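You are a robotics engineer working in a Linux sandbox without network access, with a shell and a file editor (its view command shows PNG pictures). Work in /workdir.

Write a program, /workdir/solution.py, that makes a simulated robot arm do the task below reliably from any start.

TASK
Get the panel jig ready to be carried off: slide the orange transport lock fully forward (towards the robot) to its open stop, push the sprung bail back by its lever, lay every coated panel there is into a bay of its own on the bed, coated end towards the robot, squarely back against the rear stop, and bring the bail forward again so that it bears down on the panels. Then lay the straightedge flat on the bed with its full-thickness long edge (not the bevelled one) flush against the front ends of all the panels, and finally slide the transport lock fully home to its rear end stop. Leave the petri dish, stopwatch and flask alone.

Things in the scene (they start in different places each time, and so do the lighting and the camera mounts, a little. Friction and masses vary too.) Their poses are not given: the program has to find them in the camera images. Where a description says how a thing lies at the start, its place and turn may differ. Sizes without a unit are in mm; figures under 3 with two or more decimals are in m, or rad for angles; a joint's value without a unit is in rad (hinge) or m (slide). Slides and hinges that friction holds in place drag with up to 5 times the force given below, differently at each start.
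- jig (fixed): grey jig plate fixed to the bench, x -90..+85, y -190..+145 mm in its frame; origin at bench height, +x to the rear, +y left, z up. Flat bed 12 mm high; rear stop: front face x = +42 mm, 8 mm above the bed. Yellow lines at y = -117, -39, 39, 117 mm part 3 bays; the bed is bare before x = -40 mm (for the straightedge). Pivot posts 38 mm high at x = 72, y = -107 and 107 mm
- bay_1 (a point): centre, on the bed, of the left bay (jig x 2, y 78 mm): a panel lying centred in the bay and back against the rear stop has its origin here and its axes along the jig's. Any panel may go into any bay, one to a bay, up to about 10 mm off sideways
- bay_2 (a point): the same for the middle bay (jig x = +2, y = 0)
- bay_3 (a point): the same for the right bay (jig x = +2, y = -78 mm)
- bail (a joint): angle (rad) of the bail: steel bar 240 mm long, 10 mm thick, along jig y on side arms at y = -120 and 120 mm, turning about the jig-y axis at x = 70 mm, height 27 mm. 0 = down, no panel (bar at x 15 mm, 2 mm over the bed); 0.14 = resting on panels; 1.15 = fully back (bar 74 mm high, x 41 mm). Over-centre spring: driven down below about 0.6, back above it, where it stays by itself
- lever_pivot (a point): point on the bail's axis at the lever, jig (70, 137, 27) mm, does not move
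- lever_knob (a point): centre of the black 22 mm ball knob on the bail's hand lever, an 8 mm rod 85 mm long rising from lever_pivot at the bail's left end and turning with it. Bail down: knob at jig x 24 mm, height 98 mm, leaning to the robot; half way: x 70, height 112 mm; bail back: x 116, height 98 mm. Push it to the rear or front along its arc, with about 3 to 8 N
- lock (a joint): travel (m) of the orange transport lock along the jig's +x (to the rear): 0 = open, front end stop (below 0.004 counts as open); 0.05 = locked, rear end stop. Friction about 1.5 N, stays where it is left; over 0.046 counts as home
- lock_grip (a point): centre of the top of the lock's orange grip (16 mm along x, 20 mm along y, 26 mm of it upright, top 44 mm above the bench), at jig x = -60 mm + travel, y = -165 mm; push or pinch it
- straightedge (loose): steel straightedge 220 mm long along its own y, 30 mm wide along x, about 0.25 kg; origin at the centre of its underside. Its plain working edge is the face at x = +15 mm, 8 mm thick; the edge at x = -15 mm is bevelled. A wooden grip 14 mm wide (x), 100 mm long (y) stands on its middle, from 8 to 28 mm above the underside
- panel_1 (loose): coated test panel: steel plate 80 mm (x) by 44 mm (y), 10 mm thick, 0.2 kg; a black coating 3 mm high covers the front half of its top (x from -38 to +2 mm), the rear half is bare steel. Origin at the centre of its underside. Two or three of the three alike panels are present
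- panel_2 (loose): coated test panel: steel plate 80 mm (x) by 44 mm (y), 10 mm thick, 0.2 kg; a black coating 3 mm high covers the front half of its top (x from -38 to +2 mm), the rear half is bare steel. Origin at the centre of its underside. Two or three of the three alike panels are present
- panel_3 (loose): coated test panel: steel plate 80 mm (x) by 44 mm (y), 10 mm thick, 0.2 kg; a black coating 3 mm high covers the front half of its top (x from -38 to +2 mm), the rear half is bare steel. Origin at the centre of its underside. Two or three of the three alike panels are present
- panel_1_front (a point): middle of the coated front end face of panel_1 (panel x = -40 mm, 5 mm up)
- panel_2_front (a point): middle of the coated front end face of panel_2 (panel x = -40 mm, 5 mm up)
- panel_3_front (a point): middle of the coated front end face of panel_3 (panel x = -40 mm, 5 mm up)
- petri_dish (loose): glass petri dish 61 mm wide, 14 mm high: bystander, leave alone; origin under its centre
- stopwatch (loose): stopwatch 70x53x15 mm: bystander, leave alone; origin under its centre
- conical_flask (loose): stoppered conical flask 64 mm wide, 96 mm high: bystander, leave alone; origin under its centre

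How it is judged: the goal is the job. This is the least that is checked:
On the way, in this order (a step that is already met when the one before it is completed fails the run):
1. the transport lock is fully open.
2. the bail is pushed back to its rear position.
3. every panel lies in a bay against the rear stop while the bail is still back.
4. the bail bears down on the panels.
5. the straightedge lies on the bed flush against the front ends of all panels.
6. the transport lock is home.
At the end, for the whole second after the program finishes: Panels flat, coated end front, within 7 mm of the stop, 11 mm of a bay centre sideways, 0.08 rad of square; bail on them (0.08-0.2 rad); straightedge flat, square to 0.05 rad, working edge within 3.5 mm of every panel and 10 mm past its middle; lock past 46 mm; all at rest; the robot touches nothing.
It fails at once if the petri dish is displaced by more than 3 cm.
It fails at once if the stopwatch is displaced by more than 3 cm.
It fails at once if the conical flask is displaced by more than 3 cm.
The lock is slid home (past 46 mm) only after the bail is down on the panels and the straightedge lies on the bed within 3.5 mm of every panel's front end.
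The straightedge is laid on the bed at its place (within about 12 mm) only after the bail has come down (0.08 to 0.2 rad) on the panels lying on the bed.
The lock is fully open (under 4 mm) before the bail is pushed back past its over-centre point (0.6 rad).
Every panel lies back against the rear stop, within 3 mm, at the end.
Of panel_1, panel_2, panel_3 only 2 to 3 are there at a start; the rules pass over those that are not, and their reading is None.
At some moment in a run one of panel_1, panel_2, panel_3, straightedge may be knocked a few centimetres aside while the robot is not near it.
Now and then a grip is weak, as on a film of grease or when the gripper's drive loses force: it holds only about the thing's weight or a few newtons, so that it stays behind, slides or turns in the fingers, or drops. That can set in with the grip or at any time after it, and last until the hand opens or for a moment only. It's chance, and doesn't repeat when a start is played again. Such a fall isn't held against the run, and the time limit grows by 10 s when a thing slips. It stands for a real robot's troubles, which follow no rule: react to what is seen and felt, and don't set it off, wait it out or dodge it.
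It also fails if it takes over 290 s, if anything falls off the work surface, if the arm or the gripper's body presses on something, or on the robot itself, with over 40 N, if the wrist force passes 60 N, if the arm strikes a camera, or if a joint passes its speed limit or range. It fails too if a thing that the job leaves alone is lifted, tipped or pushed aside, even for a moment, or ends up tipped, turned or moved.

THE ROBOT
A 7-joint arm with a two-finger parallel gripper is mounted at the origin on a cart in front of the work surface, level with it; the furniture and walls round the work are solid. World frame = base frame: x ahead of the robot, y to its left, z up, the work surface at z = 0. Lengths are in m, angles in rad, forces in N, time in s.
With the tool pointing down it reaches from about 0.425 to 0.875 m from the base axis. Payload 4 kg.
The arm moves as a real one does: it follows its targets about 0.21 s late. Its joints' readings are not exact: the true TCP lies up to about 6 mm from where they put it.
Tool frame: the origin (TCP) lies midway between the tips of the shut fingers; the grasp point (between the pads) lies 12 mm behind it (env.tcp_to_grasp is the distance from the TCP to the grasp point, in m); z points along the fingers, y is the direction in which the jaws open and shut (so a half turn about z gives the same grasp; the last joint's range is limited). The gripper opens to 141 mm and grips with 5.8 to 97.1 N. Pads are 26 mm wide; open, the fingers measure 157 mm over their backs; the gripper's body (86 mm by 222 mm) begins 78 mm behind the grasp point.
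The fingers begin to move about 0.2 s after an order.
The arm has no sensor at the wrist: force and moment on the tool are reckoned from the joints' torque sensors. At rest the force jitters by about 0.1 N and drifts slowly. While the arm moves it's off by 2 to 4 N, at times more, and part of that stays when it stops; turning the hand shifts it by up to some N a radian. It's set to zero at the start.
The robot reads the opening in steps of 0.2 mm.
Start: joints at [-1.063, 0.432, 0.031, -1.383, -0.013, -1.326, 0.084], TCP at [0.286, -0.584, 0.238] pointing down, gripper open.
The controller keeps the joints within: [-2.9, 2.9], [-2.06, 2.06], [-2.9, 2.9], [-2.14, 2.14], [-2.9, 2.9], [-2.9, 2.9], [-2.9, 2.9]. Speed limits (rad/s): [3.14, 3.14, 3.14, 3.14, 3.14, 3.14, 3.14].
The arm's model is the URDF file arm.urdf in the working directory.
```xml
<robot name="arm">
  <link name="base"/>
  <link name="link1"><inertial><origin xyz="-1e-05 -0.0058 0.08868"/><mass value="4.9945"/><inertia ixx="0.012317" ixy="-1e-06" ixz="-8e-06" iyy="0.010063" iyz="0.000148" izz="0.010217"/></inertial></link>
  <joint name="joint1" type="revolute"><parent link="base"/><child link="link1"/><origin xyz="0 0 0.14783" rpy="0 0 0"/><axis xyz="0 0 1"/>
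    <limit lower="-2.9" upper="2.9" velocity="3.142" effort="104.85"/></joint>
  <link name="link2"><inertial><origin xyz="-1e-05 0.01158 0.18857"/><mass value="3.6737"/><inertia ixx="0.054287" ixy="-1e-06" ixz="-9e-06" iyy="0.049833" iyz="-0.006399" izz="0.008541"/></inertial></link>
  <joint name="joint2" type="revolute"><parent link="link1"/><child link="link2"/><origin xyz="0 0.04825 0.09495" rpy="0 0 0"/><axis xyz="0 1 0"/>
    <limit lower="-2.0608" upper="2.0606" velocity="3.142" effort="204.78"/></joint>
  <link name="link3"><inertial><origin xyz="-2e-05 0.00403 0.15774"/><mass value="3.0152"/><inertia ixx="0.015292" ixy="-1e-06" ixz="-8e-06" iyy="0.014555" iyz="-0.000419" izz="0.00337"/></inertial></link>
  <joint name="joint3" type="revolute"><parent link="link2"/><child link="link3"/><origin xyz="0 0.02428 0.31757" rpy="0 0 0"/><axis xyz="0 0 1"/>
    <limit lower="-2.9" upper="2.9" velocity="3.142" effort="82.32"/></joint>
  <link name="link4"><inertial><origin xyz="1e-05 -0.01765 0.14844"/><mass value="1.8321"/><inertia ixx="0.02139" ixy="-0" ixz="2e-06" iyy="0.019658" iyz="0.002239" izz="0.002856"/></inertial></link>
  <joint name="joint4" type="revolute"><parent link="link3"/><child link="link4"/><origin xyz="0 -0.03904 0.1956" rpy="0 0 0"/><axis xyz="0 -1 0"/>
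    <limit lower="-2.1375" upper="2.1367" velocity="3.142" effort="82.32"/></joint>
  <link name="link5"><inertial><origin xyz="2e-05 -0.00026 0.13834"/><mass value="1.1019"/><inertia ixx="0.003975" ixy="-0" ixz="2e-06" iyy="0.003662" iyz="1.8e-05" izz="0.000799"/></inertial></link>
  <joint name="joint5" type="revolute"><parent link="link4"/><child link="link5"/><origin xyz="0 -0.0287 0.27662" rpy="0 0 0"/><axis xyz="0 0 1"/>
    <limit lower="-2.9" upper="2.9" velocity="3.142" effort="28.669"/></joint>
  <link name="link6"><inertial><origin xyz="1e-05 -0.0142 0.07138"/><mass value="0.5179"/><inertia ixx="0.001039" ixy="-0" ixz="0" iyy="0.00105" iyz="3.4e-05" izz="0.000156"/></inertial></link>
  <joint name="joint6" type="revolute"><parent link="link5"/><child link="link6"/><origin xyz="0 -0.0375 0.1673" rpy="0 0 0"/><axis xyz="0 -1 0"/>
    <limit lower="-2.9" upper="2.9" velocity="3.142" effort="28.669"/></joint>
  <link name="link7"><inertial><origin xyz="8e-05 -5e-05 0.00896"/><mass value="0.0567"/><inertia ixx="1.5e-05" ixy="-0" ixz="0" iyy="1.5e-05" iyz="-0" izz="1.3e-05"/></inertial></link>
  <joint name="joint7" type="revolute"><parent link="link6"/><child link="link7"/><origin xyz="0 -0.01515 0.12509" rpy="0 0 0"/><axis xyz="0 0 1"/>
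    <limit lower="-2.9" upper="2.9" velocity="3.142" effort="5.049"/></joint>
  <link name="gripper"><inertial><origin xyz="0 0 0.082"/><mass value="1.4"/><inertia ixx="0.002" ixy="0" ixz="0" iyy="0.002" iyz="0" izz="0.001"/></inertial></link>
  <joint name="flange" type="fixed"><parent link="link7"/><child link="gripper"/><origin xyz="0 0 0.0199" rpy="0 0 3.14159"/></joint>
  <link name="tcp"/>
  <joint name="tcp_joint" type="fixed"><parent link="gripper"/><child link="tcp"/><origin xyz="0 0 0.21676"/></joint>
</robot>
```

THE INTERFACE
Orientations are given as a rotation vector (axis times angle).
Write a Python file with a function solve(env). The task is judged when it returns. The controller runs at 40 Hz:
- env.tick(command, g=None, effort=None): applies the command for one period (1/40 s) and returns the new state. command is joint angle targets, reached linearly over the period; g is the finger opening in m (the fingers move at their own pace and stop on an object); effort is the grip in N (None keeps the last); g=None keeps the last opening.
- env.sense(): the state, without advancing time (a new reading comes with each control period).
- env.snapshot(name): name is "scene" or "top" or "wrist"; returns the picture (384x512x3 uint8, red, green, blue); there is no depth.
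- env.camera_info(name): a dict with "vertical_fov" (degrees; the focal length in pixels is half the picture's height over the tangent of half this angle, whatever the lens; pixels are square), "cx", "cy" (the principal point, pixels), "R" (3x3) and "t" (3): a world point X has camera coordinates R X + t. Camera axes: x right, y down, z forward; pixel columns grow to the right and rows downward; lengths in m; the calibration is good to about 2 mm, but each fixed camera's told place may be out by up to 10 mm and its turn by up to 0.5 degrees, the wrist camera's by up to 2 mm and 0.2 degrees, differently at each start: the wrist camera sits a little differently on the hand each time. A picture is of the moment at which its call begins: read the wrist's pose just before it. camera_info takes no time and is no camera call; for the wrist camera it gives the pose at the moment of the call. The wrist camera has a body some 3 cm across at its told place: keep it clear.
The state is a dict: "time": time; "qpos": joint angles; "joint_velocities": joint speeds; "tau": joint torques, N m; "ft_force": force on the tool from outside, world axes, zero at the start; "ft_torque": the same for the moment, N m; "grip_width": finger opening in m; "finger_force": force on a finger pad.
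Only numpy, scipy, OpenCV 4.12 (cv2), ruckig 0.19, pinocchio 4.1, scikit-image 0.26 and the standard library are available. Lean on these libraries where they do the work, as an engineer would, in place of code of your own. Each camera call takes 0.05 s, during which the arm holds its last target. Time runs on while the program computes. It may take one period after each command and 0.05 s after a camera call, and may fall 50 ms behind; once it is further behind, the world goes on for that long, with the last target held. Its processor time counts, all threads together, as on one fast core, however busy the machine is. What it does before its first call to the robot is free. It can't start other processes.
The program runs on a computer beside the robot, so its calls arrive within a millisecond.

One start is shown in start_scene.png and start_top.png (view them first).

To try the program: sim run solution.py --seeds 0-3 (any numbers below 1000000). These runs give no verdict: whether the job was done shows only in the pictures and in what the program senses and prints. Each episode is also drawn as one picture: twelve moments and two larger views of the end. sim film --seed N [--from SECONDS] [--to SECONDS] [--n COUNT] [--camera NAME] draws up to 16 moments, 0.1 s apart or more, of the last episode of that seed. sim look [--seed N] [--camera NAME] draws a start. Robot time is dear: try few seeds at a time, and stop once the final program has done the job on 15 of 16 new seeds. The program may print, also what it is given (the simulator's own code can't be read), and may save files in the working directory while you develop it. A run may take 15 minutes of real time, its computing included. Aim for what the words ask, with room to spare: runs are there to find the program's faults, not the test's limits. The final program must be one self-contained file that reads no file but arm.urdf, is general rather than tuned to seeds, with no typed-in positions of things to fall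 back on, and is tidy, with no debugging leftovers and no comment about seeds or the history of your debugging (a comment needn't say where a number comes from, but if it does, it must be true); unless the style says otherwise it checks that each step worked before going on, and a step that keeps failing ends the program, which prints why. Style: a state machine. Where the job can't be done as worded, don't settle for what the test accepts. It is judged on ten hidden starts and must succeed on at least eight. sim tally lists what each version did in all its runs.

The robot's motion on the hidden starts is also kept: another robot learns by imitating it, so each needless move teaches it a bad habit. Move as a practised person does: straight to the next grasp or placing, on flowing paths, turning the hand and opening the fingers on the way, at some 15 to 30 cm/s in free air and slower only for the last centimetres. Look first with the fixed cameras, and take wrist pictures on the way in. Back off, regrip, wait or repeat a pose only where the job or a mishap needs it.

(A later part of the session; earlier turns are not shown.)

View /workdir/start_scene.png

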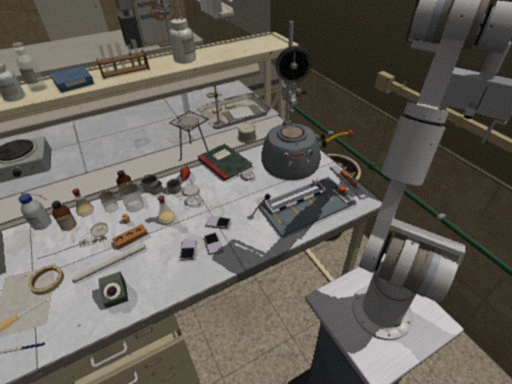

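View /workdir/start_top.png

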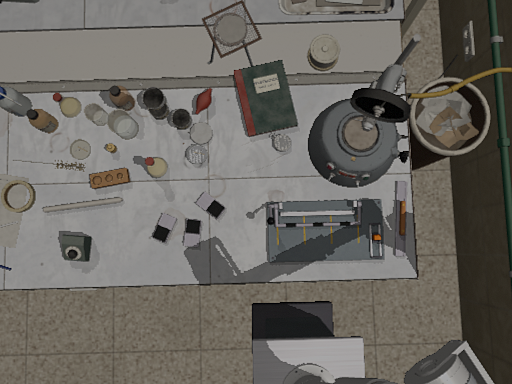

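```bash
cd /workdir && wc -l solution.py && sed -n 1,520p solution.py
```

```bash
cd /workdir && sed -n 520,1200p solution.py
```

```text
1401 solution.py
"""Load the panel jig: lock open, bail back, panels in, bail down, straightedge on, lock home.

The fixed cameras find everything roughly, the wrist camera refines each pose on the way in, and
the last millimetres against a stop are felt.  `Job` is the state machine, `Arm` moves the hand,
and the functions on `View` measure things.  A pose is an array (x, y, z, yaw), in m and rad.
"""
from collections import Counter, deque
from dataclasses import dataclass
from enum import Enum, auto

import cv2
import numpy as np
import pinocchio as pin
import ruckig
from scipy.optimize import least_squares, linear_sum_assignment, lsq_linear

# The jig, in its own frame.
PLATE_X, PLATE_Y, BED = (-0.090, 0.085), (-0.190, 0.145), 0.012
LINES_Y, LINES_X, LINE_WIDTH = (-0.117, -0.039, 0.039, 0.117), (-0.0415, 0.041), 0.003
STOP_X, STOP_TOP = (0.0424, 0.0532), 0.020          # the rear stop's bright top face
BAY_X, BAYS_Y = 0.002, (-0.078, 0.0, 0.078)
PIVOT, LEVER_LENGTH, LEVER_LEAN, KNOB_RADIUS = np.array([0.070, 0.137, 0.027]), 0.085, 0.575, 0.011
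BAIL_ON_PANELS, BAIL_OVER_CENTRE, BAIL_BACK = 0.14, 0.6, 1.15
LOCK_OPEN_X, LOCK_Y, LOCK_TRAVEL = -0.060, -0.165, 0.050
PANEL_FRONTS_X = -0.038

# Boxes (x0, x1, y0, y1, z0, z1), each in the frame of its own thing.
LOCK_GRIP = (-0.008, 0.008, -0.010, 0.010, 0.018, 0.044)
BAIL_ZONE = (0.036, 0.080, -0.125, 0.125, 0.0, 0.079)      # rear stop, posts and raised bail
PANEL = (-0.040, 0.040, -0.022, 0.022, 0.0, 0.010)
COATING = (-0.038, 0.002, -0.020, 0.020, 0.010, 0.013)
BLADE = (-0.015, 0.015, -0.110, 0.110, 0.0, 0.008)
WOODEN_GRIP = (-0.007, 0.007, -0.050, 0.050, 0.008, 0.028)
COATING_X = (COATING[0] + COATING[1]) / 2
FLASK_HEIGHT, FLASK_RADIUS, STOPPER_RADIUS = 0.096, 0.032, 0.013

# The robot.
PERIOD = 1 / 40
REACH_X, REACH_Y = (0.26, 0.78), (-0.45, 0.65)      # the part of the bench that is searched
PAD_HALF, FINGER_THICKNESS = 0.013, 0.008
BODY_HALF_X, BODY_HALF_Y = 0.029, 0.111             # the gripper's underside, which can meet the knob
CARRIAGE_LENGTH = 0.039                             # beyond each pad: all that is low enough to meet a flask
SPEED = 0.29                                        # m/s in free air
CREEP_DOWN, CREEP_ALONG = 0.015, 0.028              # m/s when feeling for contact; the arm is stiffer upright
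JOINT_SPEED = 2.2                                   # rad/s
COLLISION_FORCE = 38.0                              # N
FIRM_GRIP, KNOB_GRIP = 35.0, 15.0                   # N

# Heights of the fingertips.
CRUISE = 0.145                                      # over the bench: clears the lever and the flask
CARRY_LOW = 0.042                                   # over the bench: a held panel clears those laid
ON_PANEL, ON_STRAIGHTEDGE, ON_LOCK = 0.003, 0.015, 0.031
BELOW_KNOB = 0.012

WARY_MARGIN = 0.022                                 # felt for, not flown, when a thing may not lie flat

KNOCK = 0.009                                       # a thing that seems displaced by more has been moved
MAX_TRIES = 7
DOWN = np.array([0.0, 0.0, -1.0])


class Mishap(Exception):
    """A step did not work; the state machine may try again."""


class NotSeen(Mishap):
    """A thing is not where it was expected."""


# ---------------------------------------------------------------- plane geometry

def wrap(angle):
    return (angle + np.pi) % (2 * np.pi) - np.pi


def turn(yaw):
    c, s = np.cos(yaw), np.sin(yaw)
    return np.array([[c, -s, 0], [s, c, 0], [0, 0, 1]])


def to_world(frame, points):
    return np.asarray(points) @ turn(frame[3]).T + frame[:3]


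def to_local(frame, points):
    return (np.asarray(points) - frame[:3]) @ turn(frame[3])


def compose(frame, x=0.0, y=0.0, z=0.0, yaw=0.0):
    """The world pose of a pose given in `frame`."""
    return np.append(to_world(frame, (x, y, z)), frame[3] + yaw)


def relative(frame, pose):
    """A world pose as seen from `frame`."""
    return np.append(to_local(frame, pose[:3]), wrap(pose[3] - frame[3]))


def displacement(pose, other):
    """How far apart two poses are in the plane; a radian counts 6 cm."""
    return np.linalg.norm(relative(pose, other) * (1, 1, 0, 0.06))


def corners(box):
    """The corners of a box's top, anticlockwise."""
    x0, x1, y0, y1, _, z = box
    return np.array([(x0, y0, z), (x1, y0, z), (x1, y1, z), (x0, y1, z)])


def at_height(pose, z):
    return np.array([pose[0], pose[1], z, pose[3]])


def grid(xs, ys, zs):
    return np.stack(np.meshgrid(xs, ys, zs, indexing="ij"), -1).reshape(-1, 3)


def box_gap(frame, half_x, half_y, points):
    """Horizontal distance of each point from a rectangle centred on `frame`."""
    excess = np.abs(to_local(frame, points)[..., :2]) - (half_x, half_y)
    return np.linalg.norm(np.maximum(excess, 0), axis=-1)


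def knob_at(angle):
    """Centre of the lever's knob, in the jig frame, for a bail angle."""
    lean = angle - LEVER_LEAN
    return PIVOT + LEVER_LENGTH * np.array([np.sin(lean), 0, np.cos(lean)])


# ---------------------------------------------------------------- vision

class View:
    """One calibrated picture, with layers that shadows change little or only by a constant."""

    def __init__(self, info, picture, correction=None):
        rotation, shift = np.asarray(info["R"]), np.asarray(info["t"])
        if correction is not None:
            shift = shift - rotation @ correction
        focal = picture.shape[0] / 2 / np.tan(np.radians(info["vertical_fov"]) / 2)
        lens = np.array([[focal, 0, info["cx"]], [0, focal, info["cy"]], [0, 0, 1]])
        self.matrix = lens @ np.column_stack([rotation, shift])
        self.eye, self.focal = -rotation.T @ shift, focal
        red, green, blue = cv2.split(cv2.GaussianBlur(picture.astype(np.float32), (3, 3), 0.6))
        grey = (red + green + blue) / 3 + 10
        self.grey = grey
        self.dark = -np.log(grey)
        self.yellow = (np.minimum(red, green) - blue) / grey
        self.orange = (red - blue) / grey
        self.red = (red - green) / grey
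        self.clear = np.ones(grey.shape, np.float32)
        self.hand = None        # of a wrist picture: the hand's pose when it was taken

    def project(self, points):
        pixels = points @ self.matrix[:, :3].T + self.matrix[:, 3]
        return pixels[..., :2] / pixels[..., 2:]

    def pixel_size(self, point):
        return np.linalg.norm(point - self.eye) / self.focal

    def onto(self, points, height):
        """Where the lines of sight through the points meet a level plane."""
        rays = points - self.eye
        return self.eye + rays * ((height - self.eye[2]) / rays[..., 2])[..., None]

    def hide(self, vertices):
        """Mark the pixels covered by a convex body as unusable."""
        cv2.fillConvexPoly(self.clear, cv2.convexHull(self.project(vertices).astype(np.int32)), 0)

    def sample(self, layer, points):
        """The layer's values at world points; NaN where the camera cannot see."""
        pixels = self.project(points).astype(np.float32).reshape(-1, points.shape[-2], 2)
        values = cv2.remap(layer, pixels, None, cv2.INTER_LINEAR)
        values[cv2.remap(self.clear, pixels, None, cv2.INTER_LINEAR) < 0.99] = np.nan
        return values.reshape(points.shape[:-1])

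    def plan(self, layer, frame, shape, step):
        """The layer seen from straight above, centred on `frame`: rows along x, columns along y."""
        plane = np.zeros((4, 3))
        plane[:3, :2] = turn(frame[3])[:, [1, 0]] * step
        plane[:, 2] = np.append(plan_point(frame, shape, step, 0, 0), 1)
        return cv2.warpPerspective(layer, self.matrix @ plane, shape[::-1],
                                   flags=cv2.WARP_INVERSE_MAP | cv2.INTER_LINEAR,
                                   borderMode=cv2.BORDER_REPLICATE)


def plan_point(frame, shape, step, row, column):
    """The world point that a pixel of a plan shows."""
    return to_world(frame, ((row - shape[0] // 2) * step, (column - shape[1] // 2) * step, 0))


def search_area(height, step, around=None, radius=0.11):
    """Frame and shape of a plan of the reachable bench, or of the surroundings of a point."""
    if around is not None:
        return np.array([*around[:2], height, 0]), (int(2 * radius / step),) * 2
    frame = np.array([np.mean(REACH_X), np.mean(REACH_Y), height, 0])
    return frame, (int(np.ptp(REACH_X) / step), int(np.ptp(REACH_Y) / step))


def edge(start, end, pitch):
    """Probes (position, outward normal) along an edge that has its body on the left."""
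    start, end = np.array(start), np.array(end)
    length = np.linalg.norm(end - start)
    count = max(1, round(length / pitch))
    points = start + np.outer((np.arange(count) + 0.5) / count, end - start)
    return np.hstack([points, np.tile(np.cross(end - start, (0, 0, 1)) / length, (count, 1))])


def outline(box, eye=None, pitch=0.006):
    """Probes round a box: along its top edges, or along its silhouette as seen from `eye`."""
    top = corners(box)
    probes = np.vstack([edge(top[i - 1], top[i], pitch) for i in range(4)])
    if eye is not None:
        probes[np.sum((eye - probes[:, :3]) * probes[:, 3:], axis=1) > 0, 2] = box[4]
    return probes


def steps_across(view, layer, pose, probes, offsets):
    """How much the layer falls outwards across each probe, at each offset from it."""
    pixel = view.pixel_size(pose[:3])
    points, normals = to_world(pose, probes[:, :3]), probes[:, 3:] @ turn(pose[3]).T
    along = np.cross(normals, (0, 0, 1))[:, None] * np.array([-1e-3, 0, 1e-3])[:, None]
    spots = points[:, None, None] + normals[:, None, None] * offsets[:, None, None] + along[:, None]
    across = normals[:, None, None] * pixel
    inner, outer = view.sample(layer, spots - across), view.sample(layer, spots + across)
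    return (inner - outer).mean(axis=2), (inner + outer).mean(axis=2) / 2


def fit_edges(view, layer, probes, guess, reach, least_step, height_spread=1e-5, ratio=False):
    """Move a pose until its probes lie on the layer's edges.

    Returns the pose and the share of the probes in sight (counted as at least half of them) that
    found their edge there.  With `ratio`, a step counts relative to the layer's level.
    """
    pose, share = guess.copy(), 0.0
    pixel = view.pixel_size(guess[:3])
    spread = np.array([0.01, 0.01, height_spread, 0.1])
    for window in np.geomspace(max(reach, 2 * pixel), 2 * pixel, 3):
        offsets = np.linspace(-window, window, 2 * int(window / pixel * 1.5) + 3)
        steps, levels = steps_across(view, layer, pose, probes, offsets)
        in_sight = max(np.isfinite(steps[:, len(offsets) // 2]).sum(), len(probes) / 2)
        steps = np.nan_to_num(steps)
        best = np.argmax(steps * (1 - 0.5 * (offsets / window) ** 2), axis=1)
        rows, best = np.arange(len(probes)), np.clip(best, 1, len(offsets) - 2)
        before, peak, after = (steps[rows, best + i] for i in (-1, 0, 1))
        level = np.abs(levels[rows, best]) if ratio else 1.0
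        found = (peak > least_step * level) & (before != 0) & (after != 0)
        if found.sum() < 5:
            return guess, 0.0
        between = np.clip((after - before) / np.maximum(4 * peak - 2 * (before + after), 1e-6), -1, 1)
        shift = (offsets[best] + between * (offsets[1] - offsets[0]))[found, None]
        points, normals = probes[found, :3], probes[found, 3:]
        seen = to_world(pose, points + normals * shift)

        def errors(trial):
            local = to_local(trial, view.onto(seen, trial[2] + points[:, 2]))
            return np.append(np.sum((local - points) * normals, axis=1) / pixel, (trial - guess) / spread / 2)

        result = least_squares(errors, pose, loss="cauchy", f_scale=window / pixel / 4,
                               x_scale=(1, 1, 1, 20), max_nfev=6)
        pose, share = result.x, np.sum(np.abs(result.fun[:-4]) < 1.2) / in_sight
    return pose, share


def find_jig(view):
    """The jig's pose from its four yellow lines, anywhere within reach; None if they are not seen."""
    step = 0.002
    frame, shape = search_area(BED, step)
    ridges = cv2.morphologyEx(view.plan(view.yellow, frame, shape, step), cv2.MORPH_TOPHAT, np.ones((7, 7)))
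    ridges = np.minimum(ridges, 0.4)
    best, pose = 0.35, None
    cells = grid(np.arange(-50, 51) * step, np.arange(-70, 71) * step, [0]).reshape(101, 141, 3)
    for yaw in np.arange(-0.45, 0.46, 0.03):
        x, y, _ = np.moveaxis(cells @ turn(yaw), -1, 0)
        off_line = np.min(np.abs(y[..., None] - LINES_Y), axis=-1)
        lines = np.exp(-(off_line / 0.003) ** 2) * (x > LINES_X[0]) * (x < LINES_X[1])
        match = cv2.matchTemplate(ridges, lines.astype(np.float32), cv2.TM_CCOEFF_NORMED)
        _, score, _, (column, row) = cv2.minMaxLoc(match)
        if score > best:
            best, pose = score, np.array([*plan_point(frame, shape, step, row + 50, column + 70)[:2], 0, yaw])
    return pose


def refine_jig(view, guess, reach, height_spread):
    """The jig's pose: sideways, height and turn from the yellow lines, then fore and aft."""
    probes = []
    for y in LINES_Y:
        left, right = y + LINE_WIDTH / 2, y - LINE_WIDTH / 2
        probes += [edge((LINES_X[0], right, BED), (LINES_X[1], right, BED), 0.008),
                   edge((LINES_X[1], left, BED), (LINES_X[0], left, BED), 0.008)]
    probes, pose = np.vstack(probes), guess
    for window in (reach, 0.002):
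        pose, share = fit_edges(view, view.yellow, probes, pose, window, 0.15, height_spread)
        pose = compose(pose, fore_and_aft(view, pose, window))
    return pose, share


def fore_and_aft(view, jig, reach):
    """The shift along the jig's x on which its crosswise edges agree."""
    offsets = np.arange(-reach - 0.002, reach + 0.002, 0.00025)
    span = np.linspace(-0.1, 0.1, 21)
    profiles = []
    for layer, full_step, x, ys, z, falls in (
            (view.yellow, 0.3, LINES_X[0], LINES_Y, BED, -1), (view.yellow, 0.3, LINES_X[1], LINES_Y, BED, 1),
            (view.dark, 0.15, STOP_X[0], span, STOP_TOP, 1), (view.dark, 0.15, STOP_X[1], span, STOP_TOP, -1),
            (view.dark, 0.15, PLATE_X[0], span, BED, -1), (view.dark, 0.15, PLATE_X[1], span, BED, 1)):
        probes = np.array([(x, y, z, falls, 0, 0) for y in ys])
        steps = np.nan_to_num(steps_across(view, layer, jig, probes, falls * offsets)[0])
        profiles.append(steps.sum(axis=0) / max(2, np.count_nonzero(steps.any(axis=1))) / full_step)
    votes = np.tanh(profiles).sum(axis=0) * (np.abs(offsets) <= reach)
    near = np.abs(offsets - offsets[votes.argmax()]) < 0.0016
    peaks = [offsets[near][profile[near].argmax()] for profile in profiles if profile[near].max() > 0.5]
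    return np.median(peaks) if len(peaks) > 1 else 0.0


def blobs(view, mask, height, around=None, radius=0.11):
    """(pose, length, width) of each patch of a pixel mask, as if it lay at the given height."""
    step = 0.001 if around is not None else 0.002
    frame, shape = search_area(height, step, around, radius)
    plan = view.plan(mask.astype(np.float32), frame, shape, step) > 0.5
    for contour in cv2.findContours(plan.astype(np.uint8), cv2.RETR_EXTERNAL, cv2.CHAIN_APPROX_SIMPLE)[0]:
        (column, row), (across, along), degrees = cv2.minAreaRect(contour)
        yaw = -np.radians(degrees) + (np.pi / 2 if along > across else 0)
        yield (np.append(plan_point(frame, shape, step, row, column), yaw),
               (max(across, along) + 1) * step, (min(across, along) + 1) * step)


def measure_lock(view, jig):
    """The lock's travel from its orange grip; None if it is not seen."""
    middle = to_world(jig, (LOCK_OPEN_X + LOCK_TRAVEL / 2, LOCK_Y, 0))
    patches = blobs(view, (view.orange > 0.8) & (view.red > 0.45), jig[2] + 0.036, middle, 0.06)
    patches = [p for p, length, width in patches
               if width > 0.008 and length < 0.045 and abs(relative(jig, p)[1] - LOCK_Y) < 0.015]
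    if not patches:
        return None
    guess = compose(jig, relative(jig, patches[0])[0], LOCK_Y)
    probes = outline(LOCK_GRIP, to_local(guess, view.eye), 0.003)
    pose, share = fit_edges(view, view.orange, probes, guess, 0.007, 0.25)
    return relative(jig, pose)[0] - LOCK_OPEN_X if share > 0.25 else None


def measure_bail(view, jig):
    """The bail's angle from where the black knob is on its arc; None if it is not seen."""
    angles = np.arange(-0.06, BAIL_BACK + 0.07, 0.01)
    knobs = to_world(jig, [knob_at(angle) for angle in angles])
    sight = knobs - view.eye
    sight /= np.linalg.norm(sight, axis=1, keepdims=True)
    side = np.cross(sight, (1, 0, 0))
    side /= np.linalg.norm(side, axis=1, keepdims=True)
    round_ = np.linspace(0, 2 * np.pi, 20, endpoint=False)[:, None]
    rim = side[:, None] * np.cos(round_) + np.cross(sight, side)[:, None] * np.sin(round_)
    centres = knobs[:, None] + np.outer(np.linspace(-0.004, 0.004, 9), turn(jig[3])[:, 1])[:, None, None]
    blur = 1.5 * view.pixel_size(knobs[0])
    steps = (view.sample(view.dark, centres + rim * (KNOB_RADIUS - blur))
             - view.sample(view.dark, centres + rim * (KNOB_RADIUS + blur)))
    scores = np.tanh(np.nan_to_num(steps) / 0.6).mean(axis=2).max(axis=0)
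    return angles[scores.argmax()] if scores.max() > 0.4 else None


def find_stoppers(view):
    """Centres of the red stoppers that top the flasks."""
    patches = blobs(view, (view.red > 0.35) & (view.yellow < 0.25), FLASK_HEIGHT - 0.004)
    return [pose[:3] for pose, length, width in patches if width > 0.014 and length < 0.036]


def find_coatings(view, height, around=None):
    """(score, pose) of the dark squares as large as a coating, best first; yaw modulo a quarter turn."""
    step = 0.0025
    frame, shape = search_area(height, step, around)
    spread = 2 * int(0.002 * view.focal / (view.eye[2] - height)) + 1    # close up, widen the bright steel rim
    layer = cv2.erode(view.dark, np.ones((spread, spread)))
    inner, outer = 6, (9 if spread > 1 else 10)
    found = []
    for yaw in np.arange(9) * np.pi / 18:
        turned = np.append(frame[:3], yaw)
        size = tuple(int(n) for n in np.abs(turn(yaw)[:2, :2]) @ shape)
        dark = view.plan(layer, turned, size, step)
        middle = cv2.blur(dark, (7, 7))
        sides = []
        for axis, kernel in enumerate(((13, 1), (1, 13))):
            strip = cv2.blur(dark, kernel)
            for sign in (-1, 1):
                inside = np.minimum(np.roll(strip, sign * inner, axis), middle + 0.1)
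                sides.append(np.tanh((inside - np.roll(strip, sign * outer, axis)) / 0.7))
        score = (sum(sides) / 4 + np.minimum.reduce(sides)) / 2
        for row, column in np.argwhere((score > 0.3) & (score == cv2.dilate(score, np.ones((9, 9))))):
            point = plan_point(turned, size, step, row, column)
            if np.all(np.abs(point - frame[:3])[:2] < np.multiply(shape, step / 2) - 0.02):
                found.append((float(score[row, column]), np.append(point, yaw)))
    kept = []
    for score, pose in sorted(found, key=lambda item: -item[0]):
        if all(np.linalg.norm(pose[:2] - other[:2]) > 0.03 for _, other in kept):
            kept.append((score, pose))
    return kept


def refine_panel(view, guess, reach=0.004, height_spread=1e-5):
    """A panel's pose from the outline of its coating."""
    probes = outline(COATING, to_local(guess, view.eye), 0.005)
    return fit_edges(view, -view.grey, probes, guess, reach, 0.12, height_spread, ratio=True)


def turned_about_coating(pose):
    """The four poses of a panel that put its coating in the same place."""
    centre = compose(pose, COATING_X)
    return [compose(compose(centre, yaw=i * np.pi / 2), -COATING_X) for i in range(4)]


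def steel_evidence(view, pose):
    """How well the outline of a panel's bare half shows."""
    probes = outline((0.008, *PANEL[1:]), pitch=0.005)
    probes = probes[probes[:, 3] > -0.5]
    offsets = np.linspace(-1, 1, 5) * max(view.pixel_size(pose[:3]) * 0.8, 0.0015)
    sides = []
    for normal in np.unique(probes[:, 3:], axis=0):
        side = probes[np.all(probes[:, 3:] == normal, axis=1)]
        steps = np.stack([np.nan_to_num(steps_across(view, layer, pose, side, offsets)[0])
                          for layer in (view.dark, view.orange, view.red)])
        sides.append(np.tanh(np.linalg.norm(np.median(steps, axis=1), axis=0).max() / 0.08))
    return np.mean(sides)


def find_panels(view, support, around=None):
    """Every panel in a picture, as (score, its four possible poses, the evidence for each).

    `support` gives the height of the surface under a point.
    """
    panels = []
    level = support(around) if around is not None else 0.0
    for score, square in find_coatings(view, level + COATING[5], around)[:5]:
        height = support(square[:3])
        square[:3] = view.onto(square[:3], height + COATING[5])
        pose, share = refine_panel(view, compose(square, -COATING_X, z=-COATING[5]))
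        inside = to_world(pose, grid(COATING_X + np.array([-0.01, 0, 0.01]), [-0.01, 0, 0.01], [COATING[5]]))
        tint = np.nan_to_num(view.sample(view.orange, inside)).mean()
        if share > 0.55 and abs(tint) < 0.25:
            poses = turned_about_coating(pose)
            panels.append((score * share, poses, np.array([steel_evidence(view, p) for p in poses])))
    return panels


def find_straightedge(view, support, around=None):
    """The straightedge's pose from its wooden grip, yaw modulo a half turn; None if it is not seen."""
    level = support(around) if around is not None else 0.0
    best, result = 0.45, None
    for least in (0.5, 0.3):
        wood = (view.orange > least) & (view.red > 0.4 * least) & (view.yellow > 0.3 * least)
        for patch, length, width in blobs(view, wood, level + 0.022, around, 0.16):
            if 0.07 < length < 0.125 and 0.009 < width < 0.034:
                height = support(patch[:3])
                guess = np.array([*view.onto(patch[:3], height + 0.022)[:2], height, patch[3]])
                pose, share = refine_straightedge(view, slide_to_ends(view, guess))
                ends = to_world(pose, grid([0.0], [-0.1, -0.085, -0.07, 0.07, 0.085, 0.1], [BLADE[5]]))
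                if share > best and np.nan_to_num(view.sample(view.orange, ends)).max() < 0.25:
                    best, result = share, pose
        if result is not None:
            break
    return result


def slide_to_ends(view, pose):
    """Shift a straightedge along itself to fit its grip's ends, one of which may be hidden."""
    offsets = np.arange(-0.02, 0.0201, 0.001)
    votes = -np.abs(offsets)
    for end in (-1, 1):
        probes = np.array([(x, end * WOODEN_GRIP[3], 0.022, 0, end, 0) for x in (-0.003, 0, 0.003)])
        votes = votes + np.nan_to_num(steps_across(view, view.orange, pose, probes, end * offsets)[0]).mean(axis=0)
    return compose(pose, y=offsets[votes.argmax()])


def refine_straightedge(view, guess, reach=0.006):
    probes = outline(WOODEN_GRIP, to_local(guess, view.eye), 0.005)
    return fit_edges(view, view.orange, probes, guess, reach, 0.15)


def bevel_evidence(view, pose):
    """Positive if the bevel is on the pose's -x side: the shade changes across its crease."""
    lengthwise = np.concatenate([np.linspace(-0.106, -0.060, 30), np.linspace(0.060, 0.106, 30)])
    across = np.linspace(0.005, 0.0105, 12)
    changes = []
    for side in (-1, 1):
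        shades = view.sample(view.dark, to_world(pose, grid(side * across, lengthwise, [BLADE[5]])))
        shades = shades.reshape(len(across), -1)
        shades = shades[:, np.ptp(np.nan_to_num(shades), axis=0) < 0.7]
        shades = shades[:, np.isfinite(shades[0])]
        if shades.shape[1] < 5:
            return 0.0
        changes.append(np.ptp(np.median(shades - shades[0], axis=1)))
    return changes[0] - changes[1]


# ---------------------------------------------------------------- motion

class Kinematics:
    """Joint angles for a hand that points down.  A posture is a pose plus the elbow (joint 3)."""

    OTHERS = [0, 1, 3, 4, 5, 6]

    def __init__(self):
        self.model = pin.buildModelFromUrdf("arm.urdf")
        self.data = self.model.createData()
        self.tcp = self.model.getFrameId("tcp")
        self.limit = self.model.upperPositionLimit - 0.012

    def forward(self, q):
        pin.framesForwardKinematics(self.model, self.data, np.asarray(q))
        return self.data.oMf[self.tcp]

    def pose(self, q):
        hand = self.forward(q)
        return np.append(hand.translation, np.arctan2(hand.rotation[1, 0], hand.rotation[0, 0]))

    def inverse(self, posture, seed, bounded=True):
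        """Newton steps from `seed`; at a joint limit the hand's tilt gives way before its place."""
        q = seed.copy()
        q[2] = posture[4]
        rotation = turn(posture[3]) @ np.diag([1, -1, -1])
        weight = np.array([1, 1, 1, 0.1, 0.1, 0.1])
        for _ in range(3 if bounded else 30):
            hand = self.forward(q)
            error = np.append(posture[:3] - hand.translation, pin.log3(rotation @ hand.rotation.T))
```

```text
            error = np.append(posture[:3] - hand.translation, pin.log3(rotation @ hand.rotation.T))
            if np.abs(error).max() < 1e-5:
                break
            jacobian = pin.computeFrameJacobian(self.model, self.data, q, self.tcp,
                                                pin.LOCAL_WORLD_ALIGNED)[:, self.OTHERS]
            step = np.linalg.solve(jacobian, error)
            room = (-self.limit - q)[self.OTHERS], (self.limit - q)[self.OTHERS]
            if bounded and (np.any(step < room[0]) or np.any(step > room[1])):
                step = lsq_linear(jacobian * weight[:, None], error * weight, room, method="bvls").x
            q[self.OTHERS] += step * min(1.0, 0.5 / max(np.abs(step).max(), 1e-9))
        return q

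    def excess(self, posture):
        """How far the worst joint would come inside its safety margin (negative: it would not)."""
        bearing = np.arctan2(posture[1], posture[0])
        q = np.array([bearing - 0.8 * posture[4], 0.5, 0, -1.8, 0, -0.9, 0])
        q = self.inverse(np.array([*posture[:3], bearing, posture[4]]), q, bounded=False)
        q[6] -= posture[3] - bearing
        return np.max(np.abs(q) - self.limit + (0.1, 0.1, 0.1, 0.015, 0.1, 0.1, 0.04))


class Stroke:
    """A jerk-limited displacement of the posture, optionally arched upwards."""

    def __init__(self, change, speed, arch):
        self.change, self.arch, self.time = change, arch, 0.0
        extent = np.maximum([np.linalg.norm(change[:3]), np.abs(change[3:]).sum(), abs(change[4])], 1e-5)
        task = ruckig.InputParameter(1)
        task.target_position = [1.0]
        task.max_velocity = [np.min((speed, 1.9, 1.0) / extent)]
        task.max_acceleration = [np.min((0.9, 6.0, 3.0) / extent)]
        task.max_jerk = [np.min((7.0, 45.0, 20.0) / extent)]
        self.profile = ruckig.Trajectory(1)
        ruckig.Ruckig(1).calculate(task, self.profile)

    @property
    def finished(self):
        return self.time >= self.profile.duration

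    def remaining(self):
        done = self.profile.at_time(min(self.time, self.profile.duration))[0][0]
        return self.change * (1 - done) - np.array([0, 0, 4 * self.arch * done * (1 - done), 0, 0])


class Arm:
    """Moves the hand by strokes.  Strokes that overlap add up, which rounds the path's corners."""

    def __init__(self, env):
        self.env, self.kinematics = env, Kinematics()
        self.state = env.sense()
        self.q = np.array(self.state["qpos"])
        self.posture = np.append(self.kinematics.pose(self.q), self.q[2])
        self.strokes = []
        self.opening, self.effort = self.state["grip_width"], FIRM_GRIP
        self.held_width, self.last_collision = None, -np.inf
        self.forces = deque([np.array(self.state["ft_force"])], maxlen=60)

    @property
    def goal(self):
        """Where the hand will be when all strokes have ended."""
        return self.posture[:4].copy()

    @property
    def pose(self):
        """Where the hand is."""
        return self.kinematics.pose(self.state["qpos"])

    def remaining(self):
        return sum((stroke.remaining() for stroke in self.strokes), np.zeros(5))

    def force(self, periods=2):
        return np.mean(list(self.forces)[-periods:], axis=0)

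    def advance(self, duration):
        for stroke in self.strokes:
            stroke.time += duration
        return self.kinematics.inverse(self.posture - self.remaining(), self.q)

    def tick(self):
        """One control period; raises if the load is lost or the hand is struck."""
        q = self.advance(PERIOD)
        haste = np.abs(q - self.q).max() / (JOINT_SPEED * PERIOD)
        if haste > 1:
            q = self.advance(PERIOD / haste - PERIOD)
        self.q = self.q + np.clip(q - self.q, -1.1 * JOINT_SPEED * PERIOD, 1.1 * JOINT_SPEED * PERIOD)
        self.strokes = [stroke for stroke in self.strokes if not stroke.finished]
        self.state = self.env.tick(self.q, g=self.opening, effort=self.effort)
        self.forces.append(np.array(self.state["ft_force"]))
        if self.held_width and self.state["grip_width"] < self.held_width - 0.003:
            self.held_width = None
            self.brake()
            raise Mishap("the load slipped out of the fingers")
        jolt = self.force() - np.median(self.forces, axis=0)
        if np.linalg.norm(jolt) > COLLISION_FORCE and self.state["time"] > self.last_collision + 1.0:
            self.last_collision = self.state["time"]
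            self.halt(-jolt / np.linalg.norm(jolt), 0.002)
            raise Mishap("the hand ran into something")

    def move(self, pose, speed=SPEED, elbow=None, arch=0.0):
        """Start a stroke from the present goal; `run` carries it out."""
        posture = np.append(pose, self.posture[4] if elbow is None else elbow)
        self.strokes.append(Stroke(posture - self.posture, speed, arch))
        self.posture = posture

    def run(self, lead=0.0):
        """Carry on until the strokes have at most `lead` (m; a radian counts 0.1 m) left to go."""
        while self.strokes and np.linalg.norm(self.remaining() * (1, 1, 1, 0.1, 0.1)) > lead:
            self.tick()

    def run_until(self, condition, patience=0.6):
        """Carry on until the condition holds, but at most `patience` s beyond the last stroke."""
        while not condition() and patience > 0:
            self.tick()
            patience -= 0 if self.strokes else PERIOD
        return condition()

    def offset(self):
        """The hand's distance from its goal, across and up or down."""
        pose = self.pose
        return displacement(self.goal, pose), abs(self.goal[2] - pose[2])

    def nearest_turn(self, pose, symmetry):
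        """The same pose with the yaw, among those `symmetry` apart, that the hand is closest to."""
        return pose + (0, 0, 0, symmetry * round((self.goal[3] - pose[3]) / symmetry))

    def brake(self):
        """Replace the strokes by a short run-out, which does not go any lower."""
        command = self.posture - self.remaining()
        for stroke in self.strokes:
            stroke.time += 3 * PERIOD
        run_out = self.posture - self.remaining()
        self.posture, self.strokes = command, []
        if run_out[2] < command[2]:
            self.halt(DOWN, 0.001)
        self.move(at_height(run_out, max(run_out[2], self.posture[2])), elbow=run_out[4])

    def halt(self, direction, relief=0.0):
        """Stop at once, and take back what the targets are ahead of the hand along `direction`."""
        self.posture, self.strokes = self.posture - self.remaining(), []
        self.posture[:3] -= direction * ((self.posture[:3] - self.pose[:3]) @ direction + relief)

    def feel(self, direction, distance, force, relief=0.0):
        """Creep on from the present goal until something pushes back; False if nothing does."""
        direction, before = np.asarray(direction), self.force(6)
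        self.move(self.goal + np.append(direction * distance, 0), CREEP_DOWN if direction[2] else CREEP_ALONG)
        touched = self.run_until(lambda: (before - self.force()) @ direction > force, 0.3)
        if touched:
            self.halt(direction, relief)
        return touched

    def fingers(self, opening, effort=None):
        self.opening, self.effort, self.held_width = opening, effort or self.effort, None

    def await_grip(self, width):
        """Wait for the closing fingers to bear on something, which must have the given width."""
        self.run_until(lambda: self.state["finger_force"] > self.effort / 2
                       or self.state["grip_width"] < width - 0.006, 1.2)
        self.run_until(lambda: self.state["grip_width"] < width + 0.001, 0.5)
        self.tick()
        if abs(self.state["grip_width"] - width) > 0.005:
            raise Mishap("the fingers did not close on the thing")
        self.held_width = min(width, self.state["grip_width"])

    def await_opening(self):
        self.run_until(lambda: abs(self.state["grip_width"] - self.opening) < 0.006, 1.0)

    def plan(self, poses, symmetry=2 * np.pi):
        """The turn, by a multiple of `symmetry`, and the elbow that reach all poses with least motion."""
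        options = [(abs(poses[0][3] + spin - self.posture[3]) + abs(poses[0][3] + spin) / 2
                    + 3 * abs(elbow - self.posture[4]), spin, elbow)
                   for spin in symmetry * np.arange(-4, 5) if abs(poses[0][3] + spin) < 4.3
                   for elbow in np.append(np.arange(-1.35, 0.91, 0.15), self.posture[4])]
        tried = []
        for _, spin, elbow in sorted(options):
            excess = max(self.kinematics.excess(np.append(pose + (0, 0, 0, spin), elbow)) for pose in poses)
            if excess <= 0:
                return spin, elbow
            tried.append((excess, spin, elbow))
        return min(tried)[1:]

    def look(self, camera="wrist", correction=None):
        """A picture, with the robot's own silhouette hidden."""
        state = self.env.sense()
        view = View(self.env.camera_info(camera), self.env.snapshot(camera), correction)
        view.hand = self.kinematics.pose(state["qpos"])
        hand, half = self.kinematics.forward(state["qpos"]), state["grip_width"] / 2
        parts = [np.vstack([grid([-0.013, 0.013], side * (half + np.array([-0.002, 0.009])), [0.0]),
                            grid([-0.015, 0.016], side * (half + np.array([-0.002, 0.015])), [-0.095])])
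                 for side in (-1, 1)]
        if camera == "wrist":
            parts.append(grid([-0.02, 0.027], [-0.1, 0.1], [-0.098]))
        else:
            parts.append(grid([-0.04, 0.035], [-0.115, 0.115], [-0.22, -0.09]))
            joints = [place.translation for place in list(self.kinematics.data.oMi)[2:]]
            girth = grid(*[(-0.055, 0.055)] * 3)
            for near, far in zip(joints, joints[1:]):
                view.hide(np.vstack([near + girth, far + girth]))
        for part in parts:
            view.hide(part @ hand.rotation.T + hand.translation)
        return view


# ---------------------------------------------------------------- the job

class State(Enum):
    SURVEY = auto()
    OPEN_LOCK = auto()
    RAISE_BAIL = auto()
    FETCH_PANEL = auto()
    FREE_PANEL = auto()
    LAY_PANEL = auto()
    LOWER_BAIL = auto()
    FETCH_STRAIGHTEDGE = auto()
    LAY_STRAIGHTEDGE = auto()
    PARK_STRAIGHTEDGE = auto()
    CLOSE_LOCK = auto()
    INSPECT = auto()
    RECOVER = auto()
    DONE = auto()


@dataclass(eq=False)
class Panel:
    pose: np.ndarray
    bay: float = None           # y of the bay in which it was seen seated

    @property
    def coating(self):
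        return compose(self.pose, COATING_X)[:2]


@dataclass
class Grasp:
    """How the hand holds a panel: by its sides, shifted along it, or by its ends."""
    shift: float
    opening: float
    by_ends: bool = False

    @property
    def width(self):
        return 2 * PANEL[1 if self.by_ends else 3]

    @property
    def symmetry(self):
        return np.pi if self.by_ends else 2 * np.pi

    def hand(self, panel_pose):
        return compose(panel_pose, self.shift, z=ON_PANEL, yaw=np.pi / 2 if self.by_ends else 0.0)


GRASPS = [Grasp(shift, opening) for shift in (0.0, -0.008, 0.008, -0.016, -0.024)
          for opening in (0.066, 0.054)] + [Grasp(0.0, 0.096, by_ends=True)]


def straightedge_hand(pose):
    return compose(pose, z=ON_STRAIGHTEDGE, yaw=np.pi / 2)


class Job:
    """The state machine.  Each state acts, checks the outcome and names the next state."""

    def __init__(self, env):
        self.env, self.arm = env, Arm(env)
        self.jig, self.jig_seen_close = None, False
        self.top_correction = np.zeros(3)   # takes the top camera's places to the wrist camera's
        self.lock, self.bail = LOCK_TRAVEL, 0.0
        self.panels, self.stoppers = [], []
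        self.panel = self.grasp = None      # the panel being handled, and how it is held
        self.straightedge = self.parking = None
        self.straightedge_laid = False
        self.bevel = 0.0                    # evidence that the straightedge's heading is right
        self.spin = 0.0                     # the hand's yaw, less that of the grasp on its load
        self.perched = False                # the load may have been taken up at a tilt
        self.missed = False                 # the last grasp closed on something else, or nothing
        self.failed = self.mishap = None    # the state that failed last, and why

    def run(self):
        state, visits = State.SURVEY, Counter()
        while state is not State.DONE:
            visits[state] += 1
            per_panel = state in (State.FETCH_PANEL, State.LAY_PANEL, State.RECOVER)
            if visits[state] > MAX_TRIES * (3 if per_panel else 1):
                print(f"Giving up: {state.name} has come round too often.  Last mishap: {self.mishap}.")
                return
            try:
                state = getattr(self, state.name.lower())()
            except Mishap as mishap:
                print(f"{self.arm.state['time']:.1f} s, {state.name}: {mishap}.")
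                self.failed, self.mishap = state, mishap
                state = State.SURVEY if state is State.SURVEY else State.RECOVER

    def next_state(self):
        """The first thing that is still to be done, going by what was last seen and felt."""
        if self.clamped and self.straightedge_laid:
            return State.INSPECT if self.lock == LOCK_TRAVEL else State.CLOSE_LOCK
        if self.lock > 0:
            return State.OPEN_LOCK
        if self.clamped or self.on_plate(self.straightedge):
            return State.FETCH_STRAIGHTEDGE
        if self.bail != BAIL_BACK:
            return State.RAISE_BAIL
        return State.LOWER_BAIL if self.seated else State.FETCH_PANEL

    # ------------------------------------------------------------ keeping track of things

    @property
    def seated(self):
        return all(panel.bay is not None for panel in self.panels)

    @property
    def clamped(self):
        return self.seated and self.bail == BAIL_ON_PANELS

    @property
    def rearwards(self):
        return turn(self.jig[3])[:, 0]

    def on_plate(self, point):
        x, y, _ = to_local(self.jig, point[:3])
        return PLATE_X[0] < x < PLATE_X[1] and PLATE_Y[0] < y < PLATE_Y[1]

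    def support(self, point):
        """Height of the surface under a point."""
        return self.jig[2] + (BED if self.on_plate(point) else 0.0)

    def top_view(self):
        return self.arm.look("top", self.top_correction)

    def look_at_jig(self):
        """A wrist picture, to which the jig's pose is refitted.

        The arm's error varies with its posture, so everything else is shifted along with the jig.
        """
        view = self.arm.look()
        pose, share = refine_jig(view, self.jig, *((0.006, 0.0005) if self.jig_seen_close else (0.026, 0.01)))
        if share > 0.3:
            for place in (*(panel.pose for panel in self.panels), *self.stoppers,
                          self.straightedge, self.parking, self.top_correction):
< truncated lines 339-388 >
....support, around)
        if pose is None:
            return False
        pose[3] = self.straightedge[3] + wrap(2 * (pose[3] - self.straightedge[3])) / 2
        if close_up or np.linalg.norm(relative(self.straightedge, pose) * (1, 0.45, 0, 0.06)) > KNOCK:
            pose[2] = max(self.support(p) for p in to_world(pose, outline(BLADE, pitch=0.02)[:, :3]))
            self.straightedge, self.straightedge_laid = pose, close_up and self.is_flush(pose)
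        return True

    def watch(self, straightedge=True):
        """Check from above that nothing has been knocked out of place."""
        view = self.top_view()
        self.check_panels(view, self.panels)
        if straightedge:
            self.track_straightedge(view, self.straightedge[:3])

    def weigh_bevel(self, view):
        """Add what a picture shows of the bevel, and reverse the heading if the sum says so."""
        self.bevel += bevel_evidence(view, self.straightedge)
        if self.bevel < 0:
            self.straightedge, self.bevel = compose(self.straightedge, yaw=np.pi), -self.bevel

    def is_flush(self, pose):
        """Whether a straightedge with this pose lies along the front of every panel."""
        x, y, _, yaw = relative(self.jig, pose)
        gaps = [PANEL_FRONTS_X - x - BLADE[1] + yaw * (panel.bay - y)
                for panel in self.panels if panel.bay is not None]
        return bool(gaps) and np.max(np.abs(gaps)) < 0.0025 and abs(y) < 0.014 and abs(yaw) < 0.035

    # ------------------------------------------------------------ choosing grasps and routes

    def clearance(self, panel, grasp):
        """The room that a grasp leaves round the gripper's body and its fingers."""
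        hand, knob = grasp.hand(panel.pose), knob_at(self.bail)
        room = [box_gap(hand, BODY_HALF_X, BODY_HALF_Y, to_world(self.jig, knob)) - KNOB_RADIUS]
        room += [box_gap(hand, BODY_HALF_X, grasp.opening / 2 + CARRIAGE_LENGTH, stopper) - STOPPER_RADIUS
                 for stopper in self.stoppers]
        low = [to_world(other.pose, grid(np.linspace(*PANEL[:2], 17), np.linspace(*PANEL[2:4], 10), [0]))
               for other in self.panels if other is not panel and other.pose[2] + COATING[5] > hand[2]]
        low += [to_world(self.jig, np.linspace(PIVOT, knob, 12)), to_world(self.jig, outline(BAIL_ZONE)[:, :3])]
        if not self.on_plate(panel.pose):
            low.append(to_world(self.jig, outline((*PLATE_X, *PLATE_Y, 0, BED))[:, :3]))
        for side in (-1, 1):
            finger = compose(hand, y=side * (grasp.opening + FINGER_THICKNESS) / 2)
            room.append(box_gap(finger, PAD_HALF, FINGER_THICKNESS / 2, np.vstack(low)).min())
        return min(room)

    def may_be_perched(self, pose, box, others, lane_x):
        """Whether a thing lies neither clear of the jig nor on the bed's bare lane, or over a panel."""
        rim = to_world(pose, outline(box)[:, :3])
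        x, y, _ = to_local(self.jig, rim).T
        on_lane = np.all((x > PLATE_X[0]) & (x < lane_x) & (np.abs(y) < PLATE_Y[1]))
        inset = [box_gap(other.pose, PANEL[1] - 0.004, PANEL[3] - 0.004, rim).min() for other in others]
        return (any(map(self.on_plate, rim)) and not on_lane) or 0.0 in inset

    def choose_grasp(self, panel):
        """The plainest grasp that has room, or else the one with the most."""
        return max(GRASPS, key=lambda grasp: min(self.clearance(panel, grasp), 0.004))

    def choose_bay(self, panel):
        """The farthest free bay, so that no panel is carried over another; a pair takes the outer bays.

        The last loose panel, if it is on the bed already, takes the nearest.
        """
        others = [other for other in self.panels if other is not panel]
        taken = [relative(self.jig, other.pose)[1] for other in others if self.on_plate(other.pose)]
        room = {bay: min([abs(bay - y) for y in taken] + [0.064]) for bay in BAYS_Y}
        if self.on_plate(panel.pose) and len(taken) == len(others):
            return max(BAYS_Y, key=lambda bay: (room[bay], -abs(bay - relative(self.jig, panel.pose)[1])))
        loose = [p for p in self.panels if not self.on_plate(p.pose)] or [panel]
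        side = -np.sign(relative(self.jig, loose[0].pose)[1])
        return max(BAYS_Y, key=lambda bay: (room[bay], len(self.panels) == 3 or bay != 0, side * bay))

    def low_route(self, start, end):
        """Waypoints that take a panel low round lever, bail and flask; None if it must go over them."""
        posts = [(to_world(self.jig, (x, 0.130, 0)), 0.062) for x in (0.058, 0.090, 0.120)]
        posts += [(to_world(self.jig, (PIVOT[0], y, 0)), 0.060) for y in np.linspace(-0.1, 0.1, 5)]
        posts += [(stopper, FLASK_RADIUS + 0.045) for stopper in self.stoppers]
        bends = [to_world(self.jig, (x, y, 0))[:2] for x, y in ((-0.02, 0.16), (-0.02, 0.20), (0.0, 0.25))]
        for route in [[]] + [[bend] for bend in bends]:
            points = [start[:2], *route, end[:2]]
            path = np.vstack([np.linspace(a, b, 30) for a, b in zip(points, points[1:])])
            if all(np.linalg.norm(path - post[:2], axis=1).min()
                   >= min(radius, np.linalg.norm(start[:2] - post[:2]) - 0.002) for post, radius in posts):
                return route
        return None

    # ------------------------------------------------------------ getting about

    def rise(self, height=CRUISE, lead=0.04):
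        """Start straight up to a height over the bench; returns with `lead` still to go."""
        if self.arm.goal[2] < self.jig[2] + height - 0.005:
            self.arm.move(at_height(self.arm.goal, self.jig[2] + height))
        self.arm.run(lead)

    def fly_to(self, hover, work, opening, symmetry=2 * np.pi, near=0.025):
        """Cross over and sink towards `hover`, in a posture that also reaches the `work` poses.

        Returns, with the hand still moving, as soon as it is `near` the spot.
        """
        arm = self.arm
        spin, elbow = arm.plan([hover, *work], symmetry)
        hover = hover + (0, 0, 0, spin)
        arm.fingers(opening, FIRM_GRIP)
        arm.move(at_height(hover, np.clip(arm.goal[2], hover[2], hover[2] + 0.06)), elbow=elbow)
        arm.run(0.07)
        arm.move(hover, SPEED / 3)
        arm.run_until(lambda: arm.offset()[0] < near)

    def descend(self, pose, margin, speed):
        """Line up over `pose` and go down briskly; returns on nearing the height `margin` above it."""
        arm = self.arm
        arm.move(at_height(pose, arm.goal[2]))
        arm.run(0.35 * max(arm.goal[2] - pose[2] - margin, 0.01) + abs(arm.remaining()[2]))
        arm.move(at_height(pose, min(pose[2] + margin, arm.goal[2])), speed)
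        arm.run(speed * 0.05)

    def sink_to(self, pose, wary=False, near=0.013):
        """Take the empty hand down to `pose`, or to just short of what the fingers land on."""
        arm = self.arm
        self.descend(pose, WARY_MARGIN if wary else 0.006, SPEED * 0.7)
        if wary:
            arm.run()
            arm.feel(DOWN, arm.goal[2] - pose[2], 5.0, relief=0.002)
        else:
            arm.move(pose, 0.035)
            arm.run_until(lambda: arm.offset()[1] < near)

    def take_hold(self, pose, effort=FIRM_GRIP, wary=False):
        """Go down to `pose` and start to close the fingers."""
        arm = self.arm
        self.sink_to(pose, wary)
        before = arm.force(6)
        arm.fingers(0.0, effort)
        arm.run_until(lambda: arm.force()[2] - before[2] > 7.0 or arm.offset()[1] < 0.001, 0.3)
        if arm.force()[2] - before[2] > 7.0:
            arm.halt(DOWN, 0.001)

    def set_down(self, pose, wary=False):
        """Lower the load until it rests, which should be at about `pose`."""
        margin = WARY_MARGIN if wary else 0.0035
        self.descend(pose, margin, SPEED / 2)
        self.arm.run(0.003)
        if not self.arm.feel(DOWN, margin + 0.008, 3.5, relief=0.0009):
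            raise Mishap("the load did not come to rest")

    def step_aside(self):
        """Uncover the place under the hand for the top camera."""
        side = -1 if relative(self.jig, self.arm.goal)[1] > -0.05 else 1
        aside = compose(self.jig, 0.0, 0.28 * side, CRUISE)
        self.rise(lead=0.015)
        self.arm.move(aside, elbow=self.arm.plan([aside])[1])
        self.arm.run_until(lambda: self.arm.offset()[0] < 0.02)

    # ------------------------------------------------------------ states: looking

    def survey(self):
        """Find everything with the fixed cameras."""
        top, scene = self.top_view(), self.arm.look("scene")
        jig = find_jig(top)
        if jig is None:
            raise Mishap("the jig is not seen")
        self.jig = refine_jig(top, jig, 0.004, 1e-5)[0]
        self.stoppers = find_stoppers(top)
        self.panels = []
        for score, poses, evidence in find_panels(top, self.support):
            centre = compose(poses[0], COATING_X)[:3]
            for second_score, others, second_evidence in find_panels(scene, self.support, centre):
                if np.linalg.norm(compose(others[0], COATING_X)[:3] - centre) < 0.035:
                    score += second_score / 2
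                    quarter_turns = round(wrap(others[0][3] - poses[0][3]) / (np.pi / 2))
                    evidence = evidence + np.roll(second_evidence, quarter_turns)
            if score > 0.6:
                self.panels.append(Panel(poses[evidence.argmax()]))
        if len(self.panels) not in (2, 3):
            raise Mishap(f"{len(self.panels)} panels are seen")
        for view in (top, scene):
            self.straightedge = find_straightedge(view, self.support)
            if self.straightedge is not None:
                self.parking = self.straightedge.copy()
                return State.OPEN_LOCK
        raise Mishap("the straightedge is not seen")

    def inspect(self):
        """A last look, while the hand leaves the lock, at the finished jig."""
        view = self.arm.look()
        travel = measure_lock(view, self.jig)
        if travel is not None and travel < LOCK_TRAVEL - 0.005:
            self.lock = travel
        self.arm.run()
        self.watch()
        state = self.next_state()
        return State.DONE if state is State.INSPECT else state

    # ------------------------------------------------------------ states: lock and bail

    def open_lock(self):
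        self.reach_for_lock(0.0)
        self.push_lock(0.0)
        self.rise(0.075, 0.025)
        return self.next_state()

    def close_lock(self):
        self.reach_for_lock(LOCK_TRAVEL)
        self.watch()
        if self.clamped and self.straightedge_laid:
            self.push_lock(LOCK_TRAVEL)
        self.rise(0.12, 0.005)
        return self.next_state()

    def pusher(self, travel, target, gap=0.0, z=ON_LOCK):
        """Where the shut fingers stand to push the lock from `travel` towards an end stop."""
        behind = LOCK_GRIP[1] + PAD_HALF + gap
        return compose(self.jig, LOCK_OPEN_X + travel + (-behind if target else behind), LOCK_Y, z)

    def reach_for_lock(self, target):
        hover = self.pusher(self.lock, target, 0.008, 0.065) if target else compose(self.jig, -0.015, LOCK_Y, 0.125)
        self.fly_to(hover, [self.pusher(self.lock, target, 0.008), self.pusher(target, target)], 0.0)
        view = self.look_at_jig()
        travel = measure_lock(view, self.jig)
        if travel is not None and self.lock > 0:
            self.lock = np.clip(travel, 0.001, LOCK_TRAVEL - 0.001)
        self.sink_to(self.pusher(self.lock, target, 0.008))

    def push_lock(self, target):
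        """Push the lock along until its end stop is felt."""
        arm, sense = self.arm, 1.0 if target else -1.0
        push = sense * self.rearwards
        arm.move(self.pusher(target, target, 0.003), 0.08)
        arm.run(0.002)
        stopped = arm.feel(push, 0.022, 9.0)
        short = (self.pusher(target, target) - arm.pose)[:3] @ push
        arm.move(arm.goal - np.append(push * 0.005, 0))
        arm.run(0.003)
        if not stopped or abs(short) > 0.005:
            self.lock = target - sense * (LOCK_TRAVEL - 0.003)
            raise Mishap("the lock's end stop was not felt where it should be")
        self.lock = target

    def raise_bail(self):
        self.pinch_knob(BAIL_BACK)
        self.swing_bail(BAIL_BACK)
        return self.next_state()

    def lower_bail(self):
        self.pinch_knob(BAIL_ON_PANELS)
        self.swing_bail(BAIL_ON_PANELS if self.seated else BAIL_BACK)
        return self.next_state()

    def knob_hand(self, angle, above=0.0):
        return compose(self.jig, *(knob_at(angle) + (0, 0, above - BELOW_KNOB)))

    def pinch_knob(self, target):
        """Pinch the knob along its turning axis, so that it can turn between the pads."""
        self.fly_to(self.knob_hand(self.bail, 0.055), [self.knob_hand(self.bail), self.knob_hand(target)], 0.044)
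        self.read_bail(self.look_at_jig())
        self.take_hold(self.knob_hand(self.bail), KNOB_GRIP)
        if target != BAIL_BACK:
            self.watch(straightedge=False)
        self.arm.await_grip(2 * KNOB_RADIUS)

    def swing_bail(self, target):
        """Lead the knob along its arc all the way, so that the spring cannot snap the bail over."""
        arm = self.arm
        arm.move(self.knob_hand(target), 0.14, arch=LEVER_LENGTH * (1 - np.cos((target - self.bail) / 2)))
        arm.run(0.001)
        arm.fingers(0.044)
        arm.tick()
        self.bail = target
        self.watch(straightedge=target != BAIL_BACK)
        self.rise(lead=0.015)
        self.read_bail(arm.look())
        if self.bail != target:
            raise Mishap(f"the bail stands at {self.bail:.2f} rad")

    # ------------------------------------------------------------ states: panels

    def fetch_panel(self):
        """Grasp the nearest loose panel, those on the jig first."""
        arm = self.arm
        self.panel = panel = min((p for p in self.panels if p.bay is None),
                                 key=lambda p: (not self.on_plate(p.pose), np.linalg.norm(p.pose[:2] - arm.goal[:2])))
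        others = [other for other in self.panels if other is not panel]
        grasp = self.choose_grasp(panel)
        hand = grasp.hand(panel.pose)
        self.fly_to(at_height(hand, hand[2] + 0.085), [hand], grasp.opening, grasp.symmetry)
        view = self.look_at_jig() if self.on_plate(panel.pose) else arm.look()
        if not any(self.track_panels(view, around, sought=panel) for around in (panel.pose[:3], None)):
            raise NotSeen("the panel is not where it was")
        if any(box_gap(other.pose, PANEL[1], PANEL[3], panel.pose[:3]) == 0 for other in others):
            top = view.onto(panel.pose[:3] + (0, 0, COATING[5]), panel.pose[2] + 2 * COATING[5])
            panel.pose[:3] = top - (0, 0, COATING[5])           # it lies on top of another
        else:
            panel.bay = self.bay_of(panel.pose)
```

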